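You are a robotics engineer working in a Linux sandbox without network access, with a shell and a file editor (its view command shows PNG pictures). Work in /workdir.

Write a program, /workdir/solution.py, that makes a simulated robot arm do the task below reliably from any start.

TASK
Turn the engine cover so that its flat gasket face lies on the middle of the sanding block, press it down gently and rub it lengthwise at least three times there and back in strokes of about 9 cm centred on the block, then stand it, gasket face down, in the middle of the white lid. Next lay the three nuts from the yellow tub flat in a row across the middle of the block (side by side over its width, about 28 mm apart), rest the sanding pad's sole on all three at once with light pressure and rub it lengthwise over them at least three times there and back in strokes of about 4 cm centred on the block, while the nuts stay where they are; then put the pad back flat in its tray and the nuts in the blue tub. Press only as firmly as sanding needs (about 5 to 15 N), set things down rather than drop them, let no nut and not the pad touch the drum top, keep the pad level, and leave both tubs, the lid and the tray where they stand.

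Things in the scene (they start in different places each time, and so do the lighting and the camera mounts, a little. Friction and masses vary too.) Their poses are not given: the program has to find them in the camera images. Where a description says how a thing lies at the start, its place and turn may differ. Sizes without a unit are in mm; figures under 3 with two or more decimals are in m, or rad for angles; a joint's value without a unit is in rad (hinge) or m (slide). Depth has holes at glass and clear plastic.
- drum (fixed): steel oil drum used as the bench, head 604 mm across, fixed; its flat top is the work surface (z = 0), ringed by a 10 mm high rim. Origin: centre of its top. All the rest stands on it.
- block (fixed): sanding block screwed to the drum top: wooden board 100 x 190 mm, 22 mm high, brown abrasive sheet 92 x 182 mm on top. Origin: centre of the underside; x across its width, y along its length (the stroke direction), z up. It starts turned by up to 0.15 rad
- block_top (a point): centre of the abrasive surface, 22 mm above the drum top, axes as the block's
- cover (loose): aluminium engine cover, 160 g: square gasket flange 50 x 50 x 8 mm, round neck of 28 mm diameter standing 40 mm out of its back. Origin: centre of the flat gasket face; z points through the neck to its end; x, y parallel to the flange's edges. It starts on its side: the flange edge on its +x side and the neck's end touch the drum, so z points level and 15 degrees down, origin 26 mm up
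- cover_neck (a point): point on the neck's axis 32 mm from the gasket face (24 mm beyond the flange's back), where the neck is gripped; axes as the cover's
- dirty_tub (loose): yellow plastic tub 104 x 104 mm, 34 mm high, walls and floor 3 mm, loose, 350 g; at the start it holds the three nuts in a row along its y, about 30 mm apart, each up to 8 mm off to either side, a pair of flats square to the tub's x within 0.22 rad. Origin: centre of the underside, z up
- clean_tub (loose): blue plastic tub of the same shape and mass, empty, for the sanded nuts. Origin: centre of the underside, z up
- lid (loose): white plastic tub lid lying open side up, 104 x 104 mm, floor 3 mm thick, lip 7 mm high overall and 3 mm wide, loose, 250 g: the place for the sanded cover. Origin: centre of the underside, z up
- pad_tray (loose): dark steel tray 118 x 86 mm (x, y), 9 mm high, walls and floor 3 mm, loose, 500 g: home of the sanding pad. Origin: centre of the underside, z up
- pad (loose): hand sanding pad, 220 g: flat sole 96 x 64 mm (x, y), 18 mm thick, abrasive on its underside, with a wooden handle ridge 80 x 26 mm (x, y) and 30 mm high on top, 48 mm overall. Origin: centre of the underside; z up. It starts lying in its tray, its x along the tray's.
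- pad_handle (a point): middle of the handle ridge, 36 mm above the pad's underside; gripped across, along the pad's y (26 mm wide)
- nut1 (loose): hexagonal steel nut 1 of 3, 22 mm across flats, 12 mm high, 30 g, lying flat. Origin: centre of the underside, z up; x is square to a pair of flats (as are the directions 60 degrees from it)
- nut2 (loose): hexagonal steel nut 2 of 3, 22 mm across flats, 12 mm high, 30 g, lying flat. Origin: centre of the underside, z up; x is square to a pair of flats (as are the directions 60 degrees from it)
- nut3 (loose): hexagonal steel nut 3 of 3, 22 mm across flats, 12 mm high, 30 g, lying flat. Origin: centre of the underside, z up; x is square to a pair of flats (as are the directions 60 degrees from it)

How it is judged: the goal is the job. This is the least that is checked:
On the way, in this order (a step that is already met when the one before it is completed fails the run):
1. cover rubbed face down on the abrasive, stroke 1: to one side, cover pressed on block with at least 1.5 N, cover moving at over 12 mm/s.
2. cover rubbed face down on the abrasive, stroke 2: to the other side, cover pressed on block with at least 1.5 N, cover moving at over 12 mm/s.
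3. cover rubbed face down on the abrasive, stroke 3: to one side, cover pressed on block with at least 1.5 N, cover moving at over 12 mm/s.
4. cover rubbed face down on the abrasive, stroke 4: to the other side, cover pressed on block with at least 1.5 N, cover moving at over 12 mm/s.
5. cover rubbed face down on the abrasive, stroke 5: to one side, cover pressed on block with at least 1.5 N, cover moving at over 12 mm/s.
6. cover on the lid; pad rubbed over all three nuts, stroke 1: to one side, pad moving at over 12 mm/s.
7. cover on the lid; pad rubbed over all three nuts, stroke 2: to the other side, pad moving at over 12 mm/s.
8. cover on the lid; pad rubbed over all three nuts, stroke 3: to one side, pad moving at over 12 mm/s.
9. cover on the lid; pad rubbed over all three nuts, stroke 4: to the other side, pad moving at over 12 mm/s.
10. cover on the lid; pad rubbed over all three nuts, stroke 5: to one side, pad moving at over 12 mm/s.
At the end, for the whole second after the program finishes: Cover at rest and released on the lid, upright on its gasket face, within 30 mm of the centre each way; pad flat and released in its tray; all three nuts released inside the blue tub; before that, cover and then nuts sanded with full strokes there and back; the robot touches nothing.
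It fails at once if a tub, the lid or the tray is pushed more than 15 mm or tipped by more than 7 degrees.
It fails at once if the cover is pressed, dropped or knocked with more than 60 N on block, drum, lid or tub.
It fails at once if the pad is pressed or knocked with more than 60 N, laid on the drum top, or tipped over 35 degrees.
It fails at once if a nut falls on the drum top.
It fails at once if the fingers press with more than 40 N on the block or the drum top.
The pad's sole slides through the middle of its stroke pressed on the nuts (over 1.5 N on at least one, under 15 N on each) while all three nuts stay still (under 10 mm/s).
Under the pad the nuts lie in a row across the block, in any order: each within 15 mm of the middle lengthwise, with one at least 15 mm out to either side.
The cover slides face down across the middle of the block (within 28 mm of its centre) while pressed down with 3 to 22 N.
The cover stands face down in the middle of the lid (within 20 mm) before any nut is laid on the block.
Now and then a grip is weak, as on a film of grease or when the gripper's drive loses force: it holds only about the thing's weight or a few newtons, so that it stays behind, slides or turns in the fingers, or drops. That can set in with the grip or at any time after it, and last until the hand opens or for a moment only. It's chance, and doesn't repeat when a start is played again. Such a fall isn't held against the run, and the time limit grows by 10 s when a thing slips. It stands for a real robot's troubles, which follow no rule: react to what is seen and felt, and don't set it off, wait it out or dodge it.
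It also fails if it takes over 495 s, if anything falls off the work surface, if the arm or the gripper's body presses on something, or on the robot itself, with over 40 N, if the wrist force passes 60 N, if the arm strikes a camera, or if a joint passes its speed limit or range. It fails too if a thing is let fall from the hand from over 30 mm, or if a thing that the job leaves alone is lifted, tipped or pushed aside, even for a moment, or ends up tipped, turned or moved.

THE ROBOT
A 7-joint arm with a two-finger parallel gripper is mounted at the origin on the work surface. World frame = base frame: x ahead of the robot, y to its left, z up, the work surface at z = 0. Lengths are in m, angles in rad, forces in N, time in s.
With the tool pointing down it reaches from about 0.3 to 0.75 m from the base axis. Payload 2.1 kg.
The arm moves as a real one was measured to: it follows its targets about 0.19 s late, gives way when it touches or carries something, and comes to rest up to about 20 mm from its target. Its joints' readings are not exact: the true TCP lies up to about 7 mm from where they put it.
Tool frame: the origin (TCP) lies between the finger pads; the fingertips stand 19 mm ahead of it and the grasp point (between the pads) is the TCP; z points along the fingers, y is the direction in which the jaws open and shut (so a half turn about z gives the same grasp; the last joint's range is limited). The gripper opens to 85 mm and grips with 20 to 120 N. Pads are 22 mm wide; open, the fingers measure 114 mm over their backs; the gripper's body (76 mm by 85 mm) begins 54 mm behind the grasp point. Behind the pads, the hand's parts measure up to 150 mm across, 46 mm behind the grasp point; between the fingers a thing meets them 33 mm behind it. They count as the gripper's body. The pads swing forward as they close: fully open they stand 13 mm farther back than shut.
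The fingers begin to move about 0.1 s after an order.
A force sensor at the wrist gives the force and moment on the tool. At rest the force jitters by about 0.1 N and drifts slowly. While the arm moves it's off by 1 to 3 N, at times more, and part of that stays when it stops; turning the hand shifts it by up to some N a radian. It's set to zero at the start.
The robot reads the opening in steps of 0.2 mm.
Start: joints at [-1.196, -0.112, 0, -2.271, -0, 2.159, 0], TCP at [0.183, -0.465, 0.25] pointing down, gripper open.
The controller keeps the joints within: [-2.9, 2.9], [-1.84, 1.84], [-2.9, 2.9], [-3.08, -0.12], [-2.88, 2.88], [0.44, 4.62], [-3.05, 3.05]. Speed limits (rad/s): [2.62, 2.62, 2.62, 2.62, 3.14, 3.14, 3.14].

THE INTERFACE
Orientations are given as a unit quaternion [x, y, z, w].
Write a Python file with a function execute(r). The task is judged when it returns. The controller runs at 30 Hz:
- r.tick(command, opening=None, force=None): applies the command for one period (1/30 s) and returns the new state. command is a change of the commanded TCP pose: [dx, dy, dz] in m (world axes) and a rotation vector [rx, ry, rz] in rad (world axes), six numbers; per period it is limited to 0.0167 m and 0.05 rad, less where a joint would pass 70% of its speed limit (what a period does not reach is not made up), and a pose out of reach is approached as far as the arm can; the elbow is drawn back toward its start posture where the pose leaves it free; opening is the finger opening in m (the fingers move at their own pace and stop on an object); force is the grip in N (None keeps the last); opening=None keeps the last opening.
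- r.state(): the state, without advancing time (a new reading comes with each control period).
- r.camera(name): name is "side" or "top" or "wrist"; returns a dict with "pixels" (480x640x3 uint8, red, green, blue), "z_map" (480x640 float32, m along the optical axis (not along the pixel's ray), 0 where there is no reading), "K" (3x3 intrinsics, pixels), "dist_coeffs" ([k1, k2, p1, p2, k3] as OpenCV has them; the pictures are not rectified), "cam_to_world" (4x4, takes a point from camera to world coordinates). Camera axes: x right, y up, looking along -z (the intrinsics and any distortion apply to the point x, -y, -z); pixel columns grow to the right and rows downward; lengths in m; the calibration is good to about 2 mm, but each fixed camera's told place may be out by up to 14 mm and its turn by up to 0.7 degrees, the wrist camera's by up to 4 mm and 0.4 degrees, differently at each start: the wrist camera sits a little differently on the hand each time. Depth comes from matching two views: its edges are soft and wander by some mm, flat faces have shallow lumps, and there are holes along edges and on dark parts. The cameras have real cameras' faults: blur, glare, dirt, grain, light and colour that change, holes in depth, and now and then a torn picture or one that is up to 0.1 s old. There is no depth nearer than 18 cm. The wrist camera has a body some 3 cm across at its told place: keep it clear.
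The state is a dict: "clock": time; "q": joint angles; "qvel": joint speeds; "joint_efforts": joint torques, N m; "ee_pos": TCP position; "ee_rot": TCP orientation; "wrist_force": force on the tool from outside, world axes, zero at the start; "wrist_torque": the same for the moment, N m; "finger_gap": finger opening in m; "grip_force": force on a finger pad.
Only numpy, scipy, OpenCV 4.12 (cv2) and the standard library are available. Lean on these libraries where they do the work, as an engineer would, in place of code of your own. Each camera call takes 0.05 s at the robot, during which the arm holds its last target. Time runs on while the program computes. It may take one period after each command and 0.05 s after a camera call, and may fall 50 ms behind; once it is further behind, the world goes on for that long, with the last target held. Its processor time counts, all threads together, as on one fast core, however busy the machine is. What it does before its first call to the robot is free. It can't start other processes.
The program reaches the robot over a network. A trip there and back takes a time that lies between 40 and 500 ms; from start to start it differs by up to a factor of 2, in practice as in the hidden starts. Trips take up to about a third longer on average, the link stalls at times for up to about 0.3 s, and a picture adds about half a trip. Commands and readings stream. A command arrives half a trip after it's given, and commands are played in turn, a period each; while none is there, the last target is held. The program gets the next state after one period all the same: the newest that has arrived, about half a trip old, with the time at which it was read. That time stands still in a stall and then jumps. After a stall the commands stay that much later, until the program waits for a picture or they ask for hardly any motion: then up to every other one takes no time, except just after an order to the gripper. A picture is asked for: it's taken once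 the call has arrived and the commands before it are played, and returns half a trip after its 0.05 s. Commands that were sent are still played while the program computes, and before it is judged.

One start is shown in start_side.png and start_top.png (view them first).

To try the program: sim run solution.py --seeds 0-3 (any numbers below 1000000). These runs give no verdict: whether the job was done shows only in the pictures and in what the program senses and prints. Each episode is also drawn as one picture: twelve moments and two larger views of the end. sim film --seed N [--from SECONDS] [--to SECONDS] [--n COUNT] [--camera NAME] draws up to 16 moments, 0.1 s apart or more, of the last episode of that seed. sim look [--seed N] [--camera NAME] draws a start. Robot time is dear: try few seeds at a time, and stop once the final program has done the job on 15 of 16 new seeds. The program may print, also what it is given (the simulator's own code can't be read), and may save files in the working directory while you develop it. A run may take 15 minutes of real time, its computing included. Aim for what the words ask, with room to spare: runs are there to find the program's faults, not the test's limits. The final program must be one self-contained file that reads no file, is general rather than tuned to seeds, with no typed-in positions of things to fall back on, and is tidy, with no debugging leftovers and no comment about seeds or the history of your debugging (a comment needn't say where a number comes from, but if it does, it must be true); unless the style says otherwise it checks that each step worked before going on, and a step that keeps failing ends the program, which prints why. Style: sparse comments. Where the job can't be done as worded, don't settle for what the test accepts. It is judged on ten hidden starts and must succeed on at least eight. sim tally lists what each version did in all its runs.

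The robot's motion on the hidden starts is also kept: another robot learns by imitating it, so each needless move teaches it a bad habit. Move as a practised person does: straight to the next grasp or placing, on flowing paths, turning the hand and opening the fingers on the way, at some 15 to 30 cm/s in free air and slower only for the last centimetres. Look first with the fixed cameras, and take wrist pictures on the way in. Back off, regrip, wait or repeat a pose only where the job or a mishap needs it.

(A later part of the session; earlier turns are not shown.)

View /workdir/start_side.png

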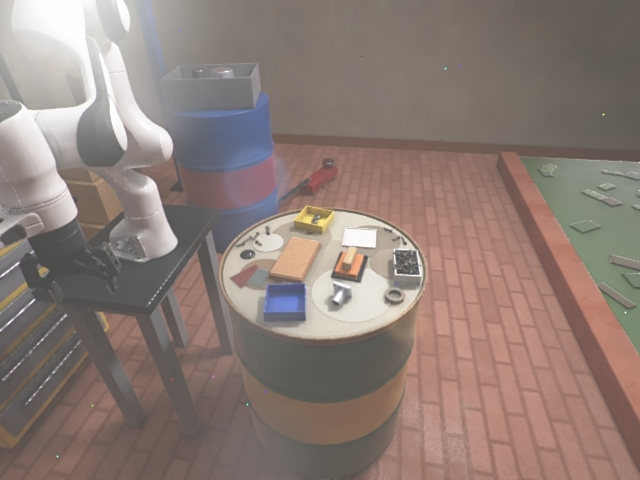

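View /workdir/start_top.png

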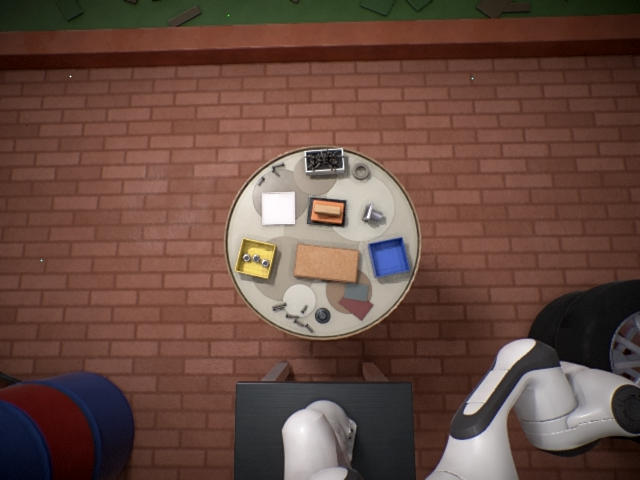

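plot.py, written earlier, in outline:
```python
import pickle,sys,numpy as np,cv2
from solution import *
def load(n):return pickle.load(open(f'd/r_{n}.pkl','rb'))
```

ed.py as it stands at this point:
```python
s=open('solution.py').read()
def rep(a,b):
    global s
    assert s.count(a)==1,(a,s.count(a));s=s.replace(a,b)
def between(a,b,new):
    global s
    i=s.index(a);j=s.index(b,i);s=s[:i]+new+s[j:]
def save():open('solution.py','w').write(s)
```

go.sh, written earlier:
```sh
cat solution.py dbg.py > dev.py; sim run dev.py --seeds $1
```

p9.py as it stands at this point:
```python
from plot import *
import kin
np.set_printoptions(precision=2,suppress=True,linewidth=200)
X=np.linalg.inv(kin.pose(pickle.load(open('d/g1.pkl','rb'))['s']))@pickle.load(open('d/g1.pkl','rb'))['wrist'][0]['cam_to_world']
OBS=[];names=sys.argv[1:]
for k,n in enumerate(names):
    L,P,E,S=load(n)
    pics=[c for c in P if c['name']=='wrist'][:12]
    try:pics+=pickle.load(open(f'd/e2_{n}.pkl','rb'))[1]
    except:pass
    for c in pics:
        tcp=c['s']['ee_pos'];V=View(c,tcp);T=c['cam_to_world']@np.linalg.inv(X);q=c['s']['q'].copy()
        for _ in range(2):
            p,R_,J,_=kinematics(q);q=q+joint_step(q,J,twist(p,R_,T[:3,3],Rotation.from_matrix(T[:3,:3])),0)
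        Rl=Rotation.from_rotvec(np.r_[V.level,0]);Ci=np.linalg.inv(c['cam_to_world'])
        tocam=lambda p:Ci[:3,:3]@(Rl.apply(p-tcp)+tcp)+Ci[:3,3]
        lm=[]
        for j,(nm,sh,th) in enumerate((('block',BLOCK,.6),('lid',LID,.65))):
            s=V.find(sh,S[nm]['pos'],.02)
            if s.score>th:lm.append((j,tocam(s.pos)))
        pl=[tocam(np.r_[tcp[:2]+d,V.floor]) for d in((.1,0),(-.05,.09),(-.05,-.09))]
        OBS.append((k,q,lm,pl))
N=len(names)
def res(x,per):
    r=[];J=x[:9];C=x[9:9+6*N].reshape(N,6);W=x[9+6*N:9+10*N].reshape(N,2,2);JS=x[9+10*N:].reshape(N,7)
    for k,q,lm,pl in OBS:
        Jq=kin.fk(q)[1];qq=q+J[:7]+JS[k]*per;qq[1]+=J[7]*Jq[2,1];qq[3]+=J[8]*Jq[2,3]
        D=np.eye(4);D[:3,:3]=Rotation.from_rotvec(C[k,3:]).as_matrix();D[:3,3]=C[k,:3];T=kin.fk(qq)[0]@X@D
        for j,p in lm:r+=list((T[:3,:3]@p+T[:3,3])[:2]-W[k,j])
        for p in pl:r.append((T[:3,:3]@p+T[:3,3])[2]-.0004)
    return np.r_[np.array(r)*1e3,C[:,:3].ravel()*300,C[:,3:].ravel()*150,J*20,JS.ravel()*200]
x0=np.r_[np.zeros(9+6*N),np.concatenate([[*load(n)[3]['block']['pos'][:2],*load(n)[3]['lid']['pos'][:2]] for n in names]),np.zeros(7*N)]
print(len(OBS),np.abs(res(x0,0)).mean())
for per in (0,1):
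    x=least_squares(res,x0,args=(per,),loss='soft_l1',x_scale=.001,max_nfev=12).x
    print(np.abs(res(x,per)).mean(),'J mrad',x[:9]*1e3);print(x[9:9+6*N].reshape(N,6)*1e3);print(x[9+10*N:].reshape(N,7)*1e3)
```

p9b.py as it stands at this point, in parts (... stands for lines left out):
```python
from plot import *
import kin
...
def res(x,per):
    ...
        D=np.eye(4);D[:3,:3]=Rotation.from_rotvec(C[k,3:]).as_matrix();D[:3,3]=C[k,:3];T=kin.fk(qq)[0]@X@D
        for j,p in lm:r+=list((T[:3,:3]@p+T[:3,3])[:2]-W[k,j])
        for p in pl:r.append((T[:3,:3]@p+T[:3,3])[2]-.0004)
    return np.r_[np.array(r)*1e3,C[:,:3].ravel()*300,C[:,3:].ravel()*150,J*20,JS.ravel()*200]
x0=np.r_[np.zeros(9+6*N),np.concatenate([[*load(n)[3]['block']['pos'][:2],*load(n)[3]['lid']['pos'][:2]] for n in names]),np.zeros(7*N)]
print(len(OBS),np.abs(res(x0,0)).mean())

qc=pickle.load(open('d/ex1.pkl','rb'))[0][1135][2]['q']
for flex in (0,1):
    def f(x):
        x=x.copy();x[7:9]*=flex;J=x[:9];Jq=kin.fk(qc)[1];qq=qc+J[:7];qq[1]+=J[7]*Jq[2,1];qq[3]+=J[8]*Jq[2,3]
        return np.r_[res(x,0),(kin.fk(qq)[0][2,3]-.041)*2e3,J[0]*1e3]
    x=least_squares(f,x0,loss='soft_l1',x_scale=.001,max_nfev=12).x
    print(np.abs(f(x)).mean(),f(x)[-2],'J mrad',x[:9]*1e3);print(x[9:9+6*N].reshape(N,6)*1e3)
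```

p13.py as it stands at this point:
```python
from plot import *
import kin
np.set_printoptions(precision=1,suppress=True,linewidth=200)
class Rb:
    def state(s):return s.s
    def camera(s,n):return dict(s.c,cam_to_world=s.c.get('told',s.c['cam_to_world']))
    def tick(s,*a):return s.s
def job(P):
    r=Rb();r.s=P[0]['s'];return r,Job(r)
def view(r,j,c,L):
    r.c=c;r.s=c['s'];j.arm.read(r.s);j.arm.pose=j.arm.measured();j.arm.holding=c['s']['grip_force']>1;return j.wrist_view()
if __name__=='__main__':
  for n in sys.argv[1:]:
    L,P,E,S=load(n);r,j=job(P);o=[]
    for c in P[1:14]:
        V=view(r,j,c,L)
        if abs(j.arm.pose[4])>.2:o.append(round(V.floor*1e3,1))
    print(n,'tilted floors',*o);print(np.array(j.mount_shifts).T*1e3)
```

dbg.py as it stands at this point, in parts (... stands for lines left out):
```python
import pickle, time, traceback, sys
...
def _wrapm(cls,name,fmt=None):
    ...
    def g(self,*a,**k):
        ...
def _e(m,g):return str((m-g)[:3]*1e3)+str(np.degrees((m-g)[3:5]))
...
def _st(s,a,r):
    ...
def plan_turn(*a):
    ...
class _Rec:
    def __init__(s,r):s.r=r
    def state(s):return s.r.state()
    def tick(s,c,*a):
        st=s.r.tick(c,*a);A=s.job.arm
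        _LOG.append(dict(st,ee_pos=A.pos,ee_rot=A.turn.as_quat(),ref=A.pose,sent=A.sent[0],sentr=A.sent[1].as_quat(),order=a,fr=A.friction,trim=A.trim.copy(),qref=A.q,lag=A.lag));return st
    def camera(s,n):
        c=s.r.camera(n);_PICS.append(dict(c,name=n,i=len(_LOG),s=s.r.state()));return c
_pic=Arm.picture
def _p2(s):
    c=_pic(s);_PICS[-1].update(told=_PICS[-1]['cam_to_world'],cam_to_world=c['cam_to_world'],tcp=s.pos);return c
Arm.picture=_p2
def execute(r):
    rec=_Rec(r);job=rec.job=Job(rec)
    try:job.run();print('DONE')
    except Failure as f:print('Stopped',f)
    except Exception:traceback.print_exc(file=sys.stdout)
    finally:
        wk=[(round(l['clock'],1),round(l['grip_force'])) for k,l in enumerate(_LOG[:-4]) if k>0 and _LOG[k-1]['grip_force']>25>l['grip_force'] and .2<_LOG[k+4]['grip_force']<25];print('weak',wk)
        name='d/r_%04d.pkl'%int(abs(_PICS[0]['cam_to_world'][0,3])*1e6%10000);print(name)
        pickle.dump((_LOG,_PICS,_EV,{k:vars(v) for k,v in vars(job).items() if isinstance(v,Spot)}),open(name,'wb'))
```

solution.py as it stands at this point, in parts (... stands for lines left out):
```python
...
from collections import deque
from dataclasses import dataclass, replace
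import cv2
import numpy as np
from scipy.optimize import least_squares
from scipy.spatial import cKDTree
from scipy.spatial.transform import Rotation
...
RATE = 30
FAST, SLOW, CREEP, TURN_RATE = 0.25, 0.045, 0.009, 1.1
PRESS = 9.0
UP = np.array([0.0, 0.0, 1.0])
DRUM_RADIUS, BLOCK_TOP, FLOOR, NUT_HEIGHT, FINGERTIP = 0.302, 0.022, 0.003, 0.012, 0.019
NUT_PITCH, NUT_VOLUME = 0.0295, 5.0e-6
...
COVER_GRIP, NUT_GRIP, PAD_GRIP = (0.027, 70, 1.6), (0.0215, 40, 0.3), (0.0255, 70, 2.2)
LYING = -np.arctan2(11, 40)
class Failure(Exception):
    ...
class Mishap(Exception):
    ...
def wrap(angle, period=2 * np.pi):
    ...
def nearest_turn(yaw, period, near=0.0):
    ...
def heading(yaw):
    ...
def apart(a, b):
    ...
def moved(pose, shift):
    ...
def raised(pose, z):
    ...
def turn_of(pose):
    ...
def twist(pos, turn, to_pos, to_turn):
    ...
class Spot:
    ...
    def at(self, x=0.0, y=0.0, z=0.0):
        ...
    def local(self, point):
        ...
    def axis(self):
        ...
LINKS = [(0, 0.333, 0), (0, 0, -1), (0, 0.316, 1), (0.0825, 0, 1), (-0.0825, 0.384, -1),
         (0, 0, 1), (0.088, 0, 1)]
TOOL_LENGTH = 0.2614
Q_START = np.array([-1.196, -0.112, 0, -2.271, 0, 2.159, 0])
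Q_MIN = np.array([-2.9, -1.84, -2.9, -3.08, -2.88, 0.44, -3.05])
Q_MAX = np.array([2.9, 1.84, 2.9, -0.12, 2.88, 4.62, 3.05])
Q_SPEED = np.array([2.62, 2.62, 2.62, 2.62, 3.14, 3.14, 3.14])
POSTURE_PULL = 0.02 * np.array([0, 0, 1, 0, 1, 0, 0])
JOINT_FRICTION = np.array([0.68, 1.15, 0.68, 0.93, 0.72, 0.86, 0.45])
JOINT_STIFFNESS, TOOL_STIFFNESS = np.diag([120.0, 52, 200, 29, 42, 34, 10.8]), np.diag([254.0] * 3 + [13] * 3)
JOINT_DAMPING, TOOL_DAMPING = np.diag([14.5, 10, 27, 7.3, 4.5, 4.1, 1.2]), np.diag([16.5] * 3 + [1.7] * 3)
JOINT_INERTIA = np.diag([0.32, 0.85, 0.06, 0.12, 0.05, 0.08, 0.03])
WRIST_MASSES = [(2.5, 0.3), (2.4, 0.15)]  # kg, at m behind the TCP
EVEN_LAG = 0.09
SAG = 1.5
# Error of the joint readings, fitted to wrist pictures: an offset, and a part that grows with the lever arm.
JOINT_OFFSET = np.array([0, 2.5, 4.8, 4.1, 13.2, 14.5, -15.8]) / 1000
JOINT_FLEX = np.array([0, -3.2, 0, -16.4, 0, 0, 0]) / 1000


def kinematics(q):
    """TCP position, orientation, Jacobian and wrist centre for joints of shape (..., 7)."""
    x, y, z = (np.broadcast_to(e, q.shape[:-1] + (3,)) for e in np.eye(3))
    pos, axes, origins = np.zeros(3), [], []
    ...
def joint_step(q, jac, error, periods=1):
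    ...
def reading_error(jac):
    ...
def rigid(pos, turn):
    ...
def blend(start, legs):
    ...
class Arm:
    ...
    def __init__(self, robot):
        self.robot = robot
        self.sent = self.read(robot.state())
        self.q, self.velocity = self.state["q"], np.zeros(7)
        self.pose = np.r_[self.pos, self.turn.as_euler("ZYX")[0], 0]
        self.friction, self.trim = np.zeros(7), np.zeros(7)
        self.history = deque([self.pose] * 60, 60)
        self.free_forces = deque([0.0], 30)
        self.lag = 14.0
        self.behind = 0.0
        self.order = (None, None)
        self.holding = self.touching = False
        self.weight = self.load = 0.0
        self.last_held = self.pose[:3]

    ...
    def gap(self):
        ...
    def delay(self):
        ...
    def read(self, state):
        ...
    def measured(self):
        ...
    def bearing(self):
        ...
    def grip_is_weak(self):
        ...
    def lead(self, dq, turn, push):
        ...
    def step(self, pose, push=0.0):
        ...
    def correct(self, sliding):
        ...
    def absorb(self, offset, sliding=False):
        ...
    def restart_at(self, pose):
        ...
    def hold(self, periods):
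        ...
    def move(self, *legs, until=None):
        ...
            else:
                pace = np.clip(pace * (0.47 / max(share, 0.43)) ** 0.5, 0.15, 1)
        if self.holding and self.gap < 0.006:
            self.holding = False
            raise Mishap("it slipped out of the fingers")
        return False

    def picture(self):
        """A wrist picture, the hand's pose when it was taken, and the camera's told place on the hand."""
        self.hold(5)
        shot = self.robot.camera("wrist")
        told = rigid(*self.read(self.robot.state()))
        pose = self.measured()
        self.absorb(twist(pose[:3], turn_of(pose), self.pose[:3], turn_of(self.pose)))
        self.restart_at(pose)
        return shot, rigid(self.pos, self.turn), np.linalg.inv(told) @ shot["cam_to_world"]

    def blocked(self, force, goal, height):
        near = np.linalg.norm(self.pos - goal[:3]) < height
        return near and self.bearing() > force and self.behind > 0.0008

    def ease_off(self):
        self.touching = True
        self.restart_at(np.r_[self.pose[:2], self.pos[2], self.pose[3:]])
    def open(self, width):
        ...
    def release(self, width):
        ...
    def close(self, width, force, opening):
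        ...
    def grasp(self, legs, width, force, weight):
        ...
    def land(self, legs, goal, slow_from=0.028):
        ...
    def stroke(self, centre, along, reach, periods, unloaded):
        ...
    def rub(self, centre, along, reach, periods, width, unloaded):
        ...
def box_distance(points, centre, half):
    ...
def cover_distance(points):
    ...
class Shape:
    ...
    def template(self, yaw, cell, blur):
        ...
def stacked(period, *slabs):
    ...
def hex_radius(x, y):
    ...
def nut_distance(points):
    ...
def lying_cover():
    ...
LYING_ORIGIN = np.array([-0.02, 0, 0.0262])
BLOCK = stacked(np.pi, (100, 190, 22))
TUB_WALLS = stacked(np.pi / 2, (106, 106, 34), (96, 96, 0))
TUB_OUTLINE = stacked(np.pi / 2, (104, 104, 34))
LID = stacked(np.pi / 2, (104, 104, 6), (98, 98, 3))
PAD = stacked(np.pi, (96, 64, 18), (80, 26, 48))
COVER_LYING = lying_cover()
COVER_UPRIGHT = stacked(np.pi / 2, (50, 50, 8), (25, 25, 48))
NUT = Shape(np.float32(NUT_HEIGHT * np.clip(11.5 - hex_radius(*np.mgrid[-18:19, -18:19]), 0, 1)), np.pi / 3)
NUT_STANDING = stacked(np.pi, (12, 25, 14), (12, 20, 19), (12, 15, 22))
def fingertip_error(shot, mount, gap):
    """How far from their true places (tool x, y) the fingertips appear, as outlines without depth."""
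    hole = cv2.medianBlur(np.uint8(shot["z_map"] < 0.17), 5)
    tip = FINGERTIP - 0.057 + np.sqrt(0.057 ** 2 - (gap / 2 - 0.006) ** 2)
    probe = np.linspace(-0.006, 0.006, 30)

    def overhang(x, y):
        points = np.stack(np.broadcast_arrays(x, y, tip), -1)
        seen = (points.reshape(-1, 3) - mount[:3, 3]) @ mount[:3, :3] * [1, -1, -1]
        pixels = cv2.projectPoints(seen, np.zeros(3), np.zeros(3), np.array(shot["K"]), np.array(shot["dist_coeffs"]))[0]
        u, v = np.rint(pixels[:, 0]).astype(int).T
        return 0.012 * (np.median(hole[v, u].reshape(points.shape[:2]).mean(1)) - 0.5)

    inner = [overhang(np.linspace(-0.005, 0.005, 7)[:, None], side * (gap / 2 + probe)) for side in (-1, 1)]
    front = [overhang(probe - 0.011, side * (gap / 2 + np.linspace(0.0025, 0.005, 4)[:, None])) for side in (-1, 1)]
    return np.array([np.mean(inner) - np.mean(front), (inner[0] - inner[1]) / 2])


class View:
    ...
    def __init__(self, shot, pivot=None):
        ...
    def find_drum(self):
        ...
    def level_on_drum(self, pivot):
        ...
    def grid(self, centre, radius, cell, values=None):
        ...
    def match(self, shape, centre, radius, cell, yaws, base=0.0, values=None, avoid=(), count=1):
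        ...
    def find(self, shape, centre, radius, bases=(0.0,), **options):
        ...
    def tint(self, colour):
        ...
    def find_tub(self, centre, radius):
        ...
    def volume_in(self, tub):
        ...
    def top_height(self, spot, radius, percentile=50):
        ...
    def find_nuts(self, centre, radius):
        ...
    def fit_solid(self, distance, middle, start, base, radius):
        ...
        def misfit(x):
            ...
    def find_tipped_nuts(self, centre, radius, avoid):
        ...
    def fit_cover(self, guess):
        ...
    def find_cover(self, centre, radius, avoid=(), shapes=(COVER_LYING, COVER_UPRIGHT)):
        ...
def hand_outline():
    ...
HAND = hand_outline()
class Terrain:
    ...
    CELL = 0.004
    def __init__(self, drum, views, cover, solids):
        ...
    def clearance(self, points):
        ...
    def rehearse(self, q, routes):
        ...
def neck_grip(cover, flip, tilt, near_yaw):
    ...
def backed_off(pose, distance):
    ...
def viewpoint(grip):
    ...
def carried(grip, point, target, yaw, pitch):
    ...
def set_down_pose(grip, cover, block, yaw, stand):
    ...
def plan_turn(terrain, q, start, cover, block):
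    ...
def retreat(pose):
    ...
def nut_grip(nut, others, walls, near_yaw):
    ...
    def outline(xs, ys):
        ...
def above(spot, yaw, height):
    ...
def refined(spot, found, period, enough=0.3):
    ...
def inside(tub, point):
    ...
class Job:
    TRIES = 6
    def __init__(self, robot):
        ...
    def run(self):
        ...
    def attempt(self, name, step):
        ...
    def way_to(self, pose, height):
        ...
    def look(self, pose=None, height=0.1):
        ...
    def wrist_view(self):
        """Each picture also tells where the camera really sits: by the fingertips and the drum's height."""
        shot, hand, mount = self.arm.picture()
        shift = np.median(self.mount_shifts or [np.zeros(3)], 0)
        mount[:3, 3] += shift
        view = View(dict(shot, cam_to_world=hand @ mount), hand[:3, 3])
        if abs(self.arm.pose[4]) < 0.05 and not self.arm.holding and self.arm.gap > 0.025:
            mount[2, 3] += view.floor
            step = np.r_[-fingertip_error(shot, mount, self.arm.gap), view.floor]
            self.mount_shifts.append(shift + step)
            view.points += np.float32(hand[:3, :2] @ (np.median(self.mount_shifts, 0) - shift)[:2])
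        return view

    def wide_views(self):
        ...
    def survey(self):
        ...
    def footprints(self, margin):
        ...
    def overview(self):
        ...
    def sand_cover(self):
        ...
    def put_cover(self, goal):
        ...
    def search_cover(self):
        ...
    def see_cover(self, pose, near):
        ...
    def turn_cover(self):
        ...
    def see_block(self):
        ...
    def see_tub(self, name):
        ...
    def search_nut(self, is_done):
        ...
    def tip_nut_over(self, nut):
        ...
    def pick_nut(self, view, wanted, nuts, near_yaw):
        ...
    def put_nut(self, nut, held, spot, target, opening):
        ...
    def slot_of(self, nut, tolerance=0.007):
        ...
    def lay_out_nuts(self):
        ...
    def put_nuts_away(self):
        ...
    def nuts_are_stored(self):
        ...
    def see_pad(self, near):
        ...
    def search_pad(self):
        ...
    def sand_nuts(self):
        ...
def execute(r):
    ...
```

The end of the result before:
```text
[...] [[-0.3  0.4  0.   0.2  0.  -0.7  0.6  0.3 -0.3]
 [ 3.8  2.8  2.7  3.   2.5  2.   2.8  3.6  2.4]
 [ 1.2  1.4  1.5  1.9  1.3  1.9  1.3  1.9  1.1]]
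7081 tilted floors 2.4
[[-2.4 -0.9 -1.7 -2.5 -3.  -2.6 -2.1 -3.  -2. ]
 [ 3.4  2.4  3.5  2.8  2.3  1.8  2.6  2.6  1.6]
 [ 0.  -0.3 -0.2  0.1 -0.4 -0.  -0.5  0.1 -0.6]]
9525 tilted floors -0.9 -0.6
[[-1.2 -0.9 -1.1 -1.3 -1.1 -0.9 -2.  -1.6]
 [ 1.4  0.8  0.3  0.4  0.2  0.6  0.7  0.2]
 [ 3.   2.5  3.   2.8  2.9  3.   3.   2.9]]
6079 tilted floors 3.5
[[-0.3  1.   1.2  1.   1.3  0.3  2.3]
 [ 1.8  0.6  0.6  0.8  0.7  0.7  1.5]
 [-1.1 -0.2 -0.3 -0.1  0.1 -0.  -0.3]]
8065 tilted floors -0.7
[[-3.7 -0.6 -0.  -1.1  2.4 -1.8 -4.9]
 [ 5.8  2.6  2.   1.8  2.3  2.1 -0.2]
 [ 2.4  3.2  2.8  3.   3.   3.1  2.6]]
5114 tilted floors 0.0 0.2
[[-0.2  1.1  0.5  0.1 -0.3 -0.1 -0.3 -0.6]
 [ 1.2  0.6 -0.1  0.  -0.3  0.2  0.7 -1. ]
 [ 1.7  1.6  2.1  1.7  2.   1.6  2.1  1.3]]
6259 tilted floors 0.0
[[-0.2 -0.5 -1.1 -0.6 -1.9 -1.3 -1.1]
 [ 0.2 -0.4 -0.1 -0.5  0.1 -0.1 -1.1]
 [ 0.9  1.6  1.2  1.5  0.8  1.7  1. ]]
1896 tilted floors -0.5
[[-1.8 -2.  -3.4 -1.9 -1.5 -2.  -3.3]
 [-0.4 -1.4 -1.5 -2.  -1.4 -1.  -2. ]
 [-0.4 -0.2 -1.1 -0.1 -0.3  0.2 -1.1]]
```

```bash
cd /workdir; wc -l solution.py; python3 - <<'E'
s=open('p9.py').read()
s=s.replace("from plot import *","from plot import *\nfrom v2 import View,BLOCK,LID").replace("    for c in pics:\n","    for c in pics:\n        c=dict(c,cam_to_world=c.get('told',c['cam_to_world']))\n")
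s=s[:s.index('def res(')]+'''
qc=pickle.load(open('d/ex1.pkl','rb'))[0][1135][2]['q']
Q=np.array([o[1] for o in OBS]+[qc]);K=np.array([o[0] for o in OBS]);JZ=kinematics(Q)[2][:,2]
PL=np.array([o[3] for o in OBS]);LM=[(i,j,p) for i,o in enumerate(OBS) for j,p in o[2]];li=np.array([l[0] for l in LM]);lj=np.array([l[1] for l in LM]);lp=np.array([l[2] for l in LM])
def res(x,mask):
    C=x[14:14+6*N].reshape(N,6);W=x[14+6*N:].reshape(N,2,2)
    p,R_=kinematics(Q+x[:7]+x[7:14]*mask*JZ)[:2];Rm=R_.as_matrix()[:-1];Rc=Rm@X[:3,:3]@Rotation.from_rotvec(C[:,3:]).as_matrix()[K];pc=p[:-1]+(Rm@(X[:3,3]+C[K,:3])[...,None])[...,0]
    a=((PL@Rc.swapaxes(1,2))+pc[:,None])[...,2]-.0004;b=((Rc[li]@lp[...,None])[...,0]+pc[li])[:,:2]-W[K[li],lj]
    res.a=a
    return np.r_[a.ravel()*1e3,b.ravel()*1e3,C[:,:3].ravel()*300,C[:,3:].ravel()*150,x[:7]*20,x[7:14]*10,x[0]*1e3,(p[-1,2]-.041)*2e3]
x0=np.r_[np.zeros(14+6*N),np.concatenate([[*load(n)[3]['block']['pos'][:2],*load(n)[3]['lid']['pos'][:2]] for n in names])]
for mask in ([0,1,0,1,0,0,0],[0,1,1,1,1,1,0]):
    x=least_squares(res,x0,args=(np.array(mask),),loss='soft_l1',x_scale=.001).x;r=res(x,np.array(mask))
    print(np.abs(r).mean(),r[-1],x[:7]*1e3,x[7:14]*1e3*mask);print(x[14:14+6*N].reshape(N,6)*1e3)
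    t=np.degrees(np.arccos(-kinematics(Q[:-1])[1].as_matrix()[:,2,2]));print(np.c_[t,res.a.mean(1)*1e3][t>25].T)
'''
open('p9c.py','w').write(s)
E
OMP_NUM_THREADS=1 python3 p9c.py 8065 5114 6259 9913 1896 7081 9525 6079
```

```text
1238 solution.py
0.34521341887851437 0.5898893746749262 [  0.     1.67   6.27   2.67  12.41  15.36 -15.27] [  0.    -3.54   0.   -15.87   0.     0.    -0.  ]
[[ 1.45 -0.65  2.07  1.91 -1.25 -4.59]
 [ 1.77  0.4   0.94  3.52 -0.78 -2.46]
 [ 0.47  0.32  0.71  0.55  2.23  3.34]
 [ 2.13  1.18  1.35 -3.58 -1.13  1.57]
 [ 0.26  1.01 -1.12 -0.07 -4.76 -2.24]
 [ 0.23  1.1  -0.66  1.59  4.87  0.77]
 [ 1.71  0.39  2.21  3.12  1.91  0.5 ]
 [ 3.12 -0.58 -0.62  0.46  2.37  4.34]]
[[39.25 39.09 39.13 54.33 38.99 39.01 54.07 37.57 48.6 ]
 [-0.27 -0.3  -0.01  0.29  0.38  0.17  0.72  0.36  0.1 ]]
0.34517949740696885 0.7353633569569668 [  0.     1.67   5.94   3.26  12.61  15.35 -15.44] [  0.    -3.62 -10.28 -16.14 -34.7   -8.29   0.  ]
[[ 1.41 -0.67  2.19  1.51 -1.29 -4.61]
 [ 1.8   0.52  1.06  3.12 -0.87 -2.18]
 [ 1.22  0.22  0.87  0.02  2.32  3.11]
 [ 1.8   0.98  1.43 -3.57 -1.15  1.41]
 [ 0.69  1.03 -0.98 -0.58 -4.68 -2.33]
 [-0.09  1.14 -0.56  1.23  4.72  1.03]
 [ 1.83  0.64  2.35  2.74  2.09  0.44]
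 [ 2.72 -0.47 -0.52  0.42  2.38  4.26]]
[[39.25 39.09 39.13 54.33 38.99 39.01 54.07 37.57 48.6 ]
 [-0.23 -0.15 -0.13  0.15  0.25  0.1   0.46  0.26  0.11]]
```

```bash
cd /workdir; python3 - <<'E'
import ed
from ed import rep,between
between("    def picture(self)","    def blocked",'''    def picture(self):
        """A wrist picture and the hand's pose when it was taken."""
        self.hold(5)
        shot = self.robot.camera("wrist")
        told = rigid(*self.read(self.robot.state()))
        pose = self.measured()
        self.absorb(twist(pose[:3], turn_of(pose), self.pose[:3], turn_of(self.pose)))
        self.restart_at(pose)
        correction = rigid(self.pos, self.turn) @ np.linalg.inv(told)
        return shot, correction @ shot["cam_to_world"] @ np.linalg.inv(self.mount)

''')
rep("        self.q, self.velocity = self.state[\"q\"], np.zeros(7)\n","        self.mount = np.linalg.inv(rigid(*self.sent)) @ robot.camera(\"wrist\")[\"cam_to_world\"]\n        self.q, self.velocity = self.state[\"q\"], np.zeros(7)\n")
rep('''        shot, hand, mount = self.arm.picture()
        shift = np.median(self.mount_shifts or [np.zeros(3)], 0)
        mount[:3, 3] += shift
''','''        shot, hand = self.arm.picture()
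        shift, mount = np.median(self.mount_shifts or [np.zeros(3)], 0), self.arm.mount.copy()
        mount[:3, 3] += shift
''')
rep("np.mean(inner) - np.mean(front), (inner","0.5 * np.mean(inner) - np.mean(front), (inner")
rep("[0, 2.5, 4.8, 4.1, 13.2, 14.5, -15.8]","[0, 1.7, 6.3, 2.7, 12.4, 15.4, -15.3]");rep("[0, -3.2, 0, -16.4, 0, 0, 0]","[0, -3.5, 0, -15.9, 0, 0, 0]")
ed.save()
s=open('p13.py').read()
s=s.replace("r=Rb();r.s=P[0]['s'];return","r=Rb();g=pickle.load(open('d/g1.pkl','rb'));r.s=g['s'];r.c=g['wrist'][0];return")
s=s.replace("        if abs(j.arm","""        if c['i']>1400 and apart(j.arm.pos,S['block']['pos'])<.03 and len(o2)==0:
            nuts=[x for x in V.find_nuts(S['block']['pos'],.06) if x.pos[2]>.015]
            if len(nuts)==3:
                rel=[e[0] for e in E if e[1]=='release' and e[2]=='out' and e[0]<c['i']][-3:]
                for i in rel:
                    q=L[i]['q'];p=kinematics(q+reading_error(kinematics(q)[2]))[0];x=min(nuts,key=lambda x:apart(x.pos,p));o2.append(Rotation.from_rotvec(-S['block']['yaw']*UP).apply(x.pos-p)*1e3)
        if abs(j.arm""").replace("o=[]","o=[];o2=[]").replace("*o);","*o,'nut-tcp',*o2);")
open('p13.py','w').write(s)
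E
OMP_NUM_THREADS=1 python3 p13.py 9913 7081 9525 6079 8065 5114 6259 1896; grep -n "^def \|^class \|    def " solution.py | awk '{print $1,$2,$3}' | cut -d'(' -f1 | tr '\n' ' '
```

```text
9913 tilted floors 1.2 1.0 2.1 nut-tcp [ -0.3   0.2 -25. ] [  6.   -0.4 -23. ] [ -2.   -0.1 -23.4]
[[ 0.7  0.9  0.5  0.8  0.7  0.   0.5  0.8 -0.2]
 [ 2.6  2.6  2.8  2.8  2.5  2.2  2.6  3.   2. ]
 [ 1.2  1.3  1.4  1.8  1.3  1.8  1.4  1.9  1. ]]
7081 tilted floors 2.5 nut-tcp [ -3.9  -0.7 -22.2] [  1.2  -0.5 -21.8] [  2.3   0.2 -21.6]
[[-2.1 -1.2 -2.6 -2.5 -2.7 -2.8 -2.4 -2.8 -2.2]
 [ 2.2  3.   3.   2.2  2.2  1.6  2.8  2.6  1.6]
 [-0.1 -0.1 -0.2  0.1 -0.5 -0.1 -0.5 -0.  -0.6]]
9525 tilted floors -0.8 -0.6 nut-tcp [ -0.1   0.4 -25.5] [ -1.4  -0.7 -24.4] [ -3.2  -0.7 -24.7]
[[-1.2 -1.  -1.1 -1.2 -1.3 -1.1 -1.7 -1.7]
 [ 0.4  0.4  0.4  0.2 -0.2  0.6  0.6 -0. ]
 [ 2.9  2.5  2.9  2.7  2.8  3.   2.9  2.9]]
6079 tilted floors 2.9 nut-tcp [  0.9  -0.4 -21.8] [ -3.1  -0.2 -21.5] [  3.9  -0.2 -21.4]
[[ 0.4  1.   0.7  0.7  1.5  0.9  1.7]
 [ 0.8  0.8  1.   0.6  0.8  0.6  0.8]
 [-1.2 -0.3 -0.3 -0.2  0.1 -0.1 -0.3]]
8065 tilted floors 0.7 nut-tcp [ -4.6   0.4 -20.3] [  1.6  -0.4 -24.4] [  3.1  -0.2 -20.2]
[[ 0.4  0.6  0.5  0.3  0.5  0.2 -0.4]
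 [ 2.2  2.2  2.2  1.8  2.   2.   1.5]
 [ 2.3  3.1  2.8  2.9  2.9  3.   2.6]]
5114 tilted floors 0.3 0.5 nut-tcp [  0.3   0.6 -24.3] [  3.9  -0.4 -20.3] [  5.7   0.1 -23. ]
[[ 0.1  1.9  0.7  0.2 -0.3  0.2  0.3 -0.2]
 [-0.2  0.2 -0.2  0.  -0.7  0.   0.3 -0.6]
 [ 1.6  1.5  2.   1.7  1.9  1.7  2.1  1.3]]
6259 tilted floors 0.0 nut-tcp [  1.3   0.5 -24.6] [  3.1   0.4 -23.7] [  2.8  -0.  -23.4]
[[-0.3 -0.3 -0.5 -0.5 -1.4 -0.8 -0.7]
 [-0.8 -0.4 -0.4 -1.  -0.2 -0.2 -1. ]
 [ 0.8  1.6  1.2  1.5  0.7  1.6  1. ]]
1896 tilted floors -0.4 nut-tcp [ -3.4   0.1 -23.4] [ -2.7   0.  -22.6] [ -1.    0.2 -21.9]
[[-1.4 -2.  -2.4 -1.9 -1.2 -1.6 -3. ]
 [-1.4 -1.6 -1.3 -1.8 -1.3 -1.4 -2.2]
 [-0.5 -0.2 -1.2 -0.1 -0.2  0.1 -1.1]]
28:class Failure 32:class Mishap 36:def wrap 40:def nearest_turn 44:def heading 48:def apart 52:def moved 58:def raised 64:def turn_of 69:def twist 74:class Spot:  81: def at 84: def local 87: def axis 113:def kinematics 131:def joint_step 139:def reading_error 143:def rigid 147:def blend 161:class Arm:  164: def __init__ 181: def gap 185: def delay 188: def read 195: def measured 199: def bearing 203: def grip_is_weak 206: def lead 222: def step 243: def correct 266: def absorb 274: def restart_at 282: def hold 286: def move 306: def picture 317: def blocked 321: def ease_off 325: def open 329: def release 335: def close 358: def grasp 370: def land 379: def stroke 411: def rub 427:def box_distance 432:def cover_distance 439:class Shape:  445: def template 455:def stacked 465:def hex_radius 469:def nut_distance 474:def lying_cover 493:def fingertip_error 499: def overhang 511:class View:  515: def __init__ 537: def find_drum 547: def level_on_drum 560: def grid 571: def match 596: def find 606: def tint 611: def find_tub 614: def volume_in 620: def top_height 624: def find_nuts 638: def fit_solid 646: def misfit 656: def find_tipped_nuts 672: def fit_cover 685: def find_cover 701:def hand_outline 717:class Terrain:  721: def __init__ 735: def clearance 739: def rehearse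 762:def neck_grip 769:def backed_off 773:def viewpoint 780:def carried 786:def set_down_pose 796:def plan_turn 831:def retreat 836:def nut_grip 842: def outline 860:def above 865:def refined 869:def inside 875:class Job:  878: def __init__ 885: def run 893: def attempt 903: def way_to 911: def look 921: def wrist_view 934: def wide_views 941: def survey 961: def footprints 965: def overview 991: def sand_cover 1016: def put_cover 1022: def search_cover 1035: def see_cover 1043: def turn_cover 1060: def see_block 1066: def see_tub 1073: def search_nut 1092: def tip_nut_over 1109: def pick_nut 1124: def put_nut 1129: def slot_of 1135: def lay_out_nuts 1163: def put_nuts_away 1184: def nuts_are_stored 1190: def see_pad 1199: def search_pad 1206: def sand_nuts 1236:def execute
```

```bash
cd /workdir; python3 - <<'E'
s=open('dbg.py').read()
i=s.index("_pic=Arm.picture");j=s.index("def execute")
s=s[:i]+"""_wv=Job.wrist_view
def _p2(s):
    v=_wv(s);_PICS[-1].update(shift=np.median(s.mount_shifts,0),tcp=s.arm.pos,mount=s.arm.mount);return v
Job.wrist_view=_p2
"""+s[j:]
s=s.replace("rec=_Rec(r);job=rec.job=Job(rec)","rec=_Rec(r);job=rec.job=Job(rec);_PICS.clear()")
s=s.replace("_LOG[k-1]['grip_force']>25>l['grip_force'] and .2<_LOG[k+4]['grip_force']<25","l['order'][1] and _LOG[k-1]['grip_force']>.75*l['order'][1]>l['grip_force'] and .2<_LOG[k+4]['grip_force']<.75*l['order'][1]")
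s=s.replace("_LOG=[];","_VERB=0\n_LOG=[];")
open('dbg.py','w').write(s)
E
sh go.sh 12-15
```

```text
seed 12: ran (115.43 s, 2.27 s of it while the program computed)
  peaks (forces smoothed over 0.04 s; joint_speed as a share of its limit): {'wrist_N': 12.99, 'joint_speed': 0.62}
  printed:
    plan [683.9  -5.2  25.2] 168 1 [ 36.  -11.7 -80. ] True
     12.5 grasp [ 0.4 -1.6 -0.4][0.2 0.2] gap 25.7 F 70
     16.8 land [ 0.8 -1.3  6.9][ 0.6 -0.2] lag 24
     23.8 grasp [-1.5 -0.  -0.3][0.  0.1] gap 26.4 F 69
     32.1 stroke True ends [ 44.4 -42.   45.1 -45.7  44.8 -45.8] F [ 7.6  9.  11. ]
     36.0 land [-0.4  1.4 -0.4][0.1 0.2] lag 25
     43.0 grasp [-2.1 -0.6 -0.1][-0.1 -0.1] gap 20.6 F 40
     46.9 land [ 0.8 -0.  -0.1][0.1 0. ] lag 23
     51.2 grasp [-0.8  0.1 -0.5][0.1 0.3] gap 20.6 F 39
     54.9 land [ 0.6  0.9 -0.5][0. 0.] lag 24
     59.4 grasp [-0.7  0.5 -0.5][0.  0.1] gap 20.6 F 40
     63.3 land [ 0.5 -0.7 -0.9][0.1 0. ] lag 24
     70.9 grasp [-2.9 -0.2  0.3][-0.1  0.4] gap 24.8 F 71
     74.3 land [-1.2  1.6 -0.2][0.  0.2] lag 27
     80.7 stroke True ends [ 20.4 -19.3  20.1 -20.8  20.7 -20.8] F [ 7.8  9.4 11.6]
     84.3 land [-0.3 -1.6  0. ][0.1 0.2] lag 28
     90.1 grasp [-0.4  2.3  0.5][-0.1  0.1] gap 20.4 F 41
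     95.8 land [-0.1  1.2 -0.3][-0.1  0.4] lag 24
     99.8 grasp [-0.3 -1.1  0.8][0.2 0.1] gap 20.4 F 42
    103.6 land [-0.8  1.7 -0.3][-0.1  0.3] lag 27
    107.5 grasp [-0.2 -2.6  0.3][0.1 0.2] gap 20.9 F 39
    111.2 land [-1.1  3.  -0.4][-0.1  0.3] lag 27
    DONE
    weak []
    d/r_9855.pkl
seed 13: ran (128.92 s, 2.83 s of it while the program computed)
  peaks (forces smoothed over 0.04 s; joint_speed as a share of its limit): {'wrist_N': 10.65, 'joint_speed': 0.5}
  printed:
    plan [598.3 -38.1  25.2] -5 0 [ 0.  -5.4 86.1] False
     11.7 grasp [ 0.4  0.  -0.3][ 0.1 -0. ] gap 25.7 F 69
     16.0 land [-2.5  1.3 -1.1][ 0.  -0.3] lag 25
    plan [489.9  -8.9  47.3] 86 0 [54.  85.5 80. ] True
     24.2 grasp [ 1.4 -0.3 -0.5][ 0.5 -0. ] gap 25.8 F 70
     28.8 land [ 0.8 -0.3  0.3][ 0.2 -0.5] lag 26
     36.1 grasp [-0.8  0.9  0.1][-0.1  0.3] gap 26.4 F 69
     44.5 stroke True ends [ 43.4 -45.5  45.7 -45.7  46.4 -45.6] F [ 6.4  9.3 10.9]
     48.2 land [ 0.1  0.9 -0.8][0.1 0. ] lag 24
     54.8 grasp [-0.7  0.1  0.6][ 0.  -0.2] gap 20.6 F 41
     58.7 land [ 0.9  1.  -0.7][ 0.1 -0.3] lag 25
     63.1 grasp [-0.9 -0.9 -0.8][ 0.1 -0. ] gap 20.4 F 40
     66.9 land [ 0.6  1.2 -0.7][-0.2 -0.3] lag 27
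     71.6 grasp [-1.1 -1.  -1. ][0.3 0.1] gap 20.6 F 40
     75.4 land [ 0.8  1.2 -0.3][-0.2 -0.3] lag 24
     83.3 grasp [-0.4  0.3  0.2][ 0.1 -0.3] gap 24.8 F 70
     87.1 land [-0.6 -1.1 -0.4][ 0.3 -0.2] lag 26
     93.5 stroke True ends [ 20.8 -21.1  22.3 -20.8  21.1 -20.7] F [ 7.2  9.3 10.4]
     97.5 land [-0.6  0.4  0.1][ 0.  -0.1] lag 29
    103.9 grasp [ 0.6 -1.3  0.8][-0.  -0.3] gap 20.6 F 41
    109.6 land [-0.2  1.8 -0.9][-0.1  0.2] lag 23
    113.4 grasp [ 0.  -1.3  0.7][ 0.2 -0. ] gap 20.4 F 41
    117.1 land [-0.5  0.9 -0.8][-0.1  0.1] lag 25
    120.9 grasp [ 0.4 -1.4  0.4][ 0.2 -0.1] gap 20.6 F 41
    124.6 land [-0.4  1.8 -0.7][-0.2  0.1] lag 26
    DONE
    weak []
    d/r_8654.pkl
seed 14: ran (113.32 s, 2.32 s of it while the program computed)
  peaks (forces smoothed over 0.04 s; joint_speed as a share of its limit): {'wrist_N': 12.94, 'joint_speed': 0.57}
  printed:
    plan [ 584.7 -234.4   25.4] -160 1 [36.  20.3 80. ] True
     11.6 grasp [ 1.1  2.5 -1.7][-1.  -0.3] gap 25.8 F 69
     16.2 land [2.9 1.9 4.7][ 1.1 -0.4] lag 22
     23.1 grasp [-1.5  0.4  0. ][ 0.1 -0.1] gap 26.4 F 69
     31.4 stroke True ends [ 44.2 -45.3  44.9 -45.7  45.5 -45.8] F [ 7.2  9.3 11. ]
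     35.3 land [-0.1  1.8 -0.4][ 0.1 -0.1] lag 22
     42.0 grasp [-0.3 -1.2  0.1][ 0.4 -0.8] gap 20.6 F 40
     46.0 land [ 0.6 -1.7 -0.3][-0.2 -0.3] lag 23
     50.4 grasp [-0.3  0.3 -0.6][ 0.  -0.2] gap 20.4 F 40
     54.2 land [ 0.4 -0.9 -0.4][ 0.1 -0.2] lag 22
     59.0 grasp [-0.  -0.4 -0.8][ 0.2 -0.5] gap 20.4 F 41
     63.1 land [ 0.5  0.5 -0.6][-0.  -0.3] lag 23
     70.6 grasp [-0.2 -0.2  0.5][-0. -0.] gap 24.8 F 71
     73.8 land [-1.   1.1 -0.2][-0.   0.1] lag 23
     80.3 stroke True ends [ 18.6 -21.   20.1 -20.9  20.4 -20.6] F [ 7.7  9.1 11.1]
     83.7 land [ 0.9 -0.8  0.2][ 0.2 -0.2] lag 26
     89.4 grasp [0.  1.7 0.8][-0.1 -0.1] gap 20.4 F 41
     94.8 land [-0.3 -1.2 -0.5][ 0.1 -0. ] lag 21
     98.3 grasp [0.2 1.6 0.6][-0.1 -0. ] gap 20.6 F 41
    101.8 land [-0.4 -2.  -0.6][ 0.2 -0.1] lag 23
    105.6 grasp [0.1 1.6 0.5][-0.1 -0. ] gap 20.6 F 41
    109.2 land [-0.5 -1.9 -0.7][ 0.1 -0. ] lag 25
    DONE
    weak []
    d/r_4463.pkl
seed 15: ran (122.22 s, 2.67 s of it while the program computed)
  peaks (forces smoothed over 0.04 s; joint_speed as a share of its limit): {'wrist_N': 13.18, 'joint_speed': 0.5}
  printed:
    plan [630.7  11.8  25. ] -3 0 [ 0.  -2.6 82. ] False
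     11.1 grasp [0.2 0.2 0.1][0.1 0. ] gap 25.7 F 69
     15.2 land [-2.5  1.4 -1. ][-0.  -0.2] lag 24
    plan [485.7   0.3  47.3] 82 0 [54.  82.1 80. ] True
     22.9 grasp [ 1.4 -0.2  0.2][ 0.3 -0. ] gap 25.8 F 69
     27.1 land [ 0.8 -0.   0.7][ 0.2 -0.5] lag 19
     34.0 grasp [-0.5  0.6 -0.1][-0.1  0.2] gap 26.4 F 69
     42.3 stroke True ends [ 42.4 -44.2  45.2 -44.9  45.7 -45.3] F [ 7.6  9.1 10.2]
     46.0 land [-0.7 -2.6 -0.5][0.1 0.1] lag 19
     52.5 grasp [-0.3 -0.2  0.4][ 0.  -0.3] gap 20.6 F 40
     56.5 land [ 0.3 -1.1 -0.6][ 0.3 -0.2] lag 19
     60.8 grasp [0.1 0.3 0. ][-0.1 -0.3] gap 20.6 F 40
     64.6 land [ 0.2 -1.6 -0.6][ 0.2 -0.1] lag 19
     69.0 grasp [ 0.3 -0.1 -0.3][ 0.1 -0.1] gap 20.4 F 40
     72.7 land [ 0.2 -0.3 -0.5][ 0.1 -0.1] lag 19
     80.0 grasp [-0.1 -0.1  0.4][0.1 0. ] gap 24.8 F 70
     83.4 land [-0.4 -1.  -0.4][ 0.1 -0. ] lag 20
     89.8 stroke True ends [ 20.3 -19.7  22.  -20.1  21.  -20.5] F [ 7.7  8.9 10.4]
     93.2 land [0.9 0.7 0.1][ 0.  -0.1] lag 20
     98.8 grasp [ 0.4 -1.4  0.9][ 0.1 -0. ] gap 20.4 F 41
    104.0 land [-0.2 -0.9 -0.8][0.2 0.3] lag 18
    107.7 grasp [0.1 1.9 0.5][-0.1  0. ] gap 20.6 F 41
    111.1 land [-1.2 -2.6 -0.8][0.  0.2] lag 19
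    114.7 grasp [0.5 2.5 0.3][ 0. -0.] gap 20.7 F 39
    118.2 land [-1.1 -2.5 -0.8][0.1 0.3] lag 19
    DONE
    weak []
    d/r_6291.pkl
seed 12 drawn, picture: /workdir/pics/film_21_12.png
seed 13 drawn, picture: /workdir/pics/film_21_13.png
seed 14 drawn, picture: /workdir/pics/film_21_14.png
seed 15 drawn, picture: /workdir/pics/film_21_15.png
4 run
```

```bash
cd /workdir; cat > p14.py <<'E'
from p13 import *
ims=[]
for n in sys.argv[1:]:
    L,P,E,S=load(n);r,j=job(P);o=[];print(n)
    ev=lambda a,b:[e[0] for e in E if e[1]==a and e[2]==b]
    gi=ev('grasp','out')[0];li=ev('land','out')[0]
    hand=lambda i:(L[i]['ee_pos'],Rotation.from_quat(L[i]['ee_rot']))
    for c in P[1:4]:
        V=view(r,j,c,L);cv=V.find_cover(j.arm.pos if c is not P[1] else np.r_[.6,0,0],.25 if c is P[1] else .12,[(S['pad']['pos'],.06)]);p,R_=hand(gi if c['i']<gi else li)
        print('  ',cv.pos*1e3,np.degrees([cv.yaw,cv.elevation]),'%.2f'%cv.score,'in hand',R_.inv().apply(cv.pos-p)*1e3,'floor %.1f'%(V.floor*1e3))
    t=L[li]['clock'];print('   F',[L[i]['wrist_force'][2].round(1) for i in range(li-30,li+40,3)])
    # centre of pressure under the pad
    a,b=ev('stroke','in')[-1],ev('stroke','out')[-1];l=ev('land','out');l=[x for x in l if x<=a][-1]
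    g=lambda k,a,b:np.array([x[k] for x in L[a:b]]);F0,M0=g('wrist_force',l-30,l-18).mean(0),g('wrist_torque',l-30,l-18).mean(0)
    Rb_=Rotation.from_rotvec(-S['block']['yaw']*UP);F=Rb_.apply(g('wrist_force',a+45,b)-F0);M=Rb_.apply(g('wrist_torque',a+45,b)-M0)
    print('   CoP x from yaw torque: %.1f'%(np.sum(M[:,2]*F[:,1])/np.sum(F[:,1]**2)*1e3), 'pitch', np.degrees(Rotation.from_quat(g('ee_rot',a+45,b)).as_euler('ZYX')[:,1]).mean().round(2), np.degrees(L[a]['ref'][4]).round(2))
    pc=[c for c in P if c['i']<a][-2],[c for c in P if c['i']>b][0],[c for c in P if c['i']<a][-3],P[-1]
    ims.append(np.hstack([c['pixels'][90:370,140:420,::-1] for c in (pc[2],pc[0],pc[1],pc[3])]))
cv2.imwrite('m.png',np.vstack(ims))
E
OMP_NUM_THREADS=1 python3 p14.py 9855 4463 8654 6291
```

View /workdir/m.png

```text
9855
   [683.9  -5.2  25.2] [168.3 -15.4] 0.98 in hand [28.9 -1.4 21.2] floor 0.5
   [682.7  -4.8  24.9] [167.6 -15.4] 0.98 in hand [27.7 -1.6 20.7] floor 0.4
   [530.3 -15.8  21.7] [-122.2   90. ] 0.99 in hand [34.1  2.1 24.1] floor 1.3
   F [np.float64(-2.4), np.float64(-2.1), np.float64(-2.1), np.float64(-1.2), np.float64(-0.4), np.float64(-0.8), np.float64(-2.2), np.float64(5.3), np.float64(5.2), np.float64(0.4), np.float64(2.1), np.float64(2.7), np.float64(2.7), np.float64(3.2), np.float64(3.7), np.float64(4.1), np.float64(4.1), np.float64(4.5), np.float64(4.8), np.float64(0.3), np.float64(0.7), np.float64(0.3), np.float64(0.5), np.float64(-1.1)]
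   CoP x from yaw torque: -9.7 pitch 0.37 0.42
4463
   [ 584.7 -234.4   25.4] [-159.7  -15.4] 0.97 in hand [26.4  0.7 19.2] floor -1.1
   [ 585.9 -235.1   26.1] [-160.4  -15.4] 0.99 in hand [27.6  1.7 19.2] floor -0.1
   [507.4  15.7  21.6] [164.  90.] 0.99 in hand [32.4 -2.6 20.8] floor 1.1
   F [np.float64(-0.8), np.float64(-1.4), np.float64(-0.9), np.float64(2.9), np.float64(-0.4), np.float64(0.6), np.float64(1.1), np.float64(1.5), np.float64(1.9), np.float64(1.9), np.float64(2.6), np.float64(3.1), np.float64(3.5), np.float64(3.6), np.float64(4.0), np.float64(4.8), np.float64(5.1), np.float64(5.5), np.float64(0.1), np.float64(0.3), np.float64(0.3), np.float64(-0.0), np.float64(0.1), np.float64(-0.9)]
   CoP x from yaw torque: -12.2 pitch -0.2 -0.04
8654
   [598.3 -38.1  25.2] [ -5.4 -15.4] 0.99 in hand [-34.4  -0.1   1.3] floor 1.9
   [598.5 -38.2  25.1] [ -5.  -15.4] 1.00 in hand [-34.1   0.    1.3] floor 0.5
   [489.9  -8.9  47.3] [ 85.5 -15.4] 1.00 in hand [-32.6  -1.    1. ] floor -0.1
   F [np.float64(-2.2), np.float64(-2.1), np.float64(-1.8), np.float64(-1.7), np.float64(-1.7), np.float64(-1.8), np.float64(-0.6), np.float64(0.5), np.float64(0.7), np.float64(0.8), np.float64(2.0), np.float64(2.4), np.float64(2.7), np.float64(3.5), np.float64(4.4), np.float64(5.0), np.float64(5.7), np.float64(6.3), np.float64(5.8), np.float64(0.7), np.float64(0.2), np.float64(-0.2), np.float64(0.1), np.float64(-0.8)]
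   CoP x from yaw torque: -15.8 pitch -0.54 -0.34
6291
   [630.7  11.8  25. ] [ -2.6 -15.4] 0.99 in hand [-33.7  -0.3   1.9] floor 1.6
   [630.5  11.4  25.1] [ -1.4 -15.4] 1.00 in hand [-33.9   0.1   1.9] floor 1.4
   [485.9   0.4  47.4] [ 82.1 -15.4] 1.00 in hand [-32.   -0.9   1.6] floor -0.0
   F [np.float64(-1.6), np.float64(-2.1), np.float64(-1.9), np.float64(-1.7), np.float64(-1.9), np.float64(-1.1), np.float64(0.5), np.float64(0.2), np.float64(0.9), np.float64(1.7), np.float64(2.1), np.float64(2.6), np.float64(3.4), np.float64(4.0), np.float64(4.4), np.float64(5.4), np.float64(5.7), np.float64(6.4), np.float64(0.6), np.float64(0.2), np.float64(-0.2), np.float64(-0.7), np.float64(-1.2), np.float64(-1.5)]
   CoP x from yaw torque: -16.5 pitch -0.06 0.03
```

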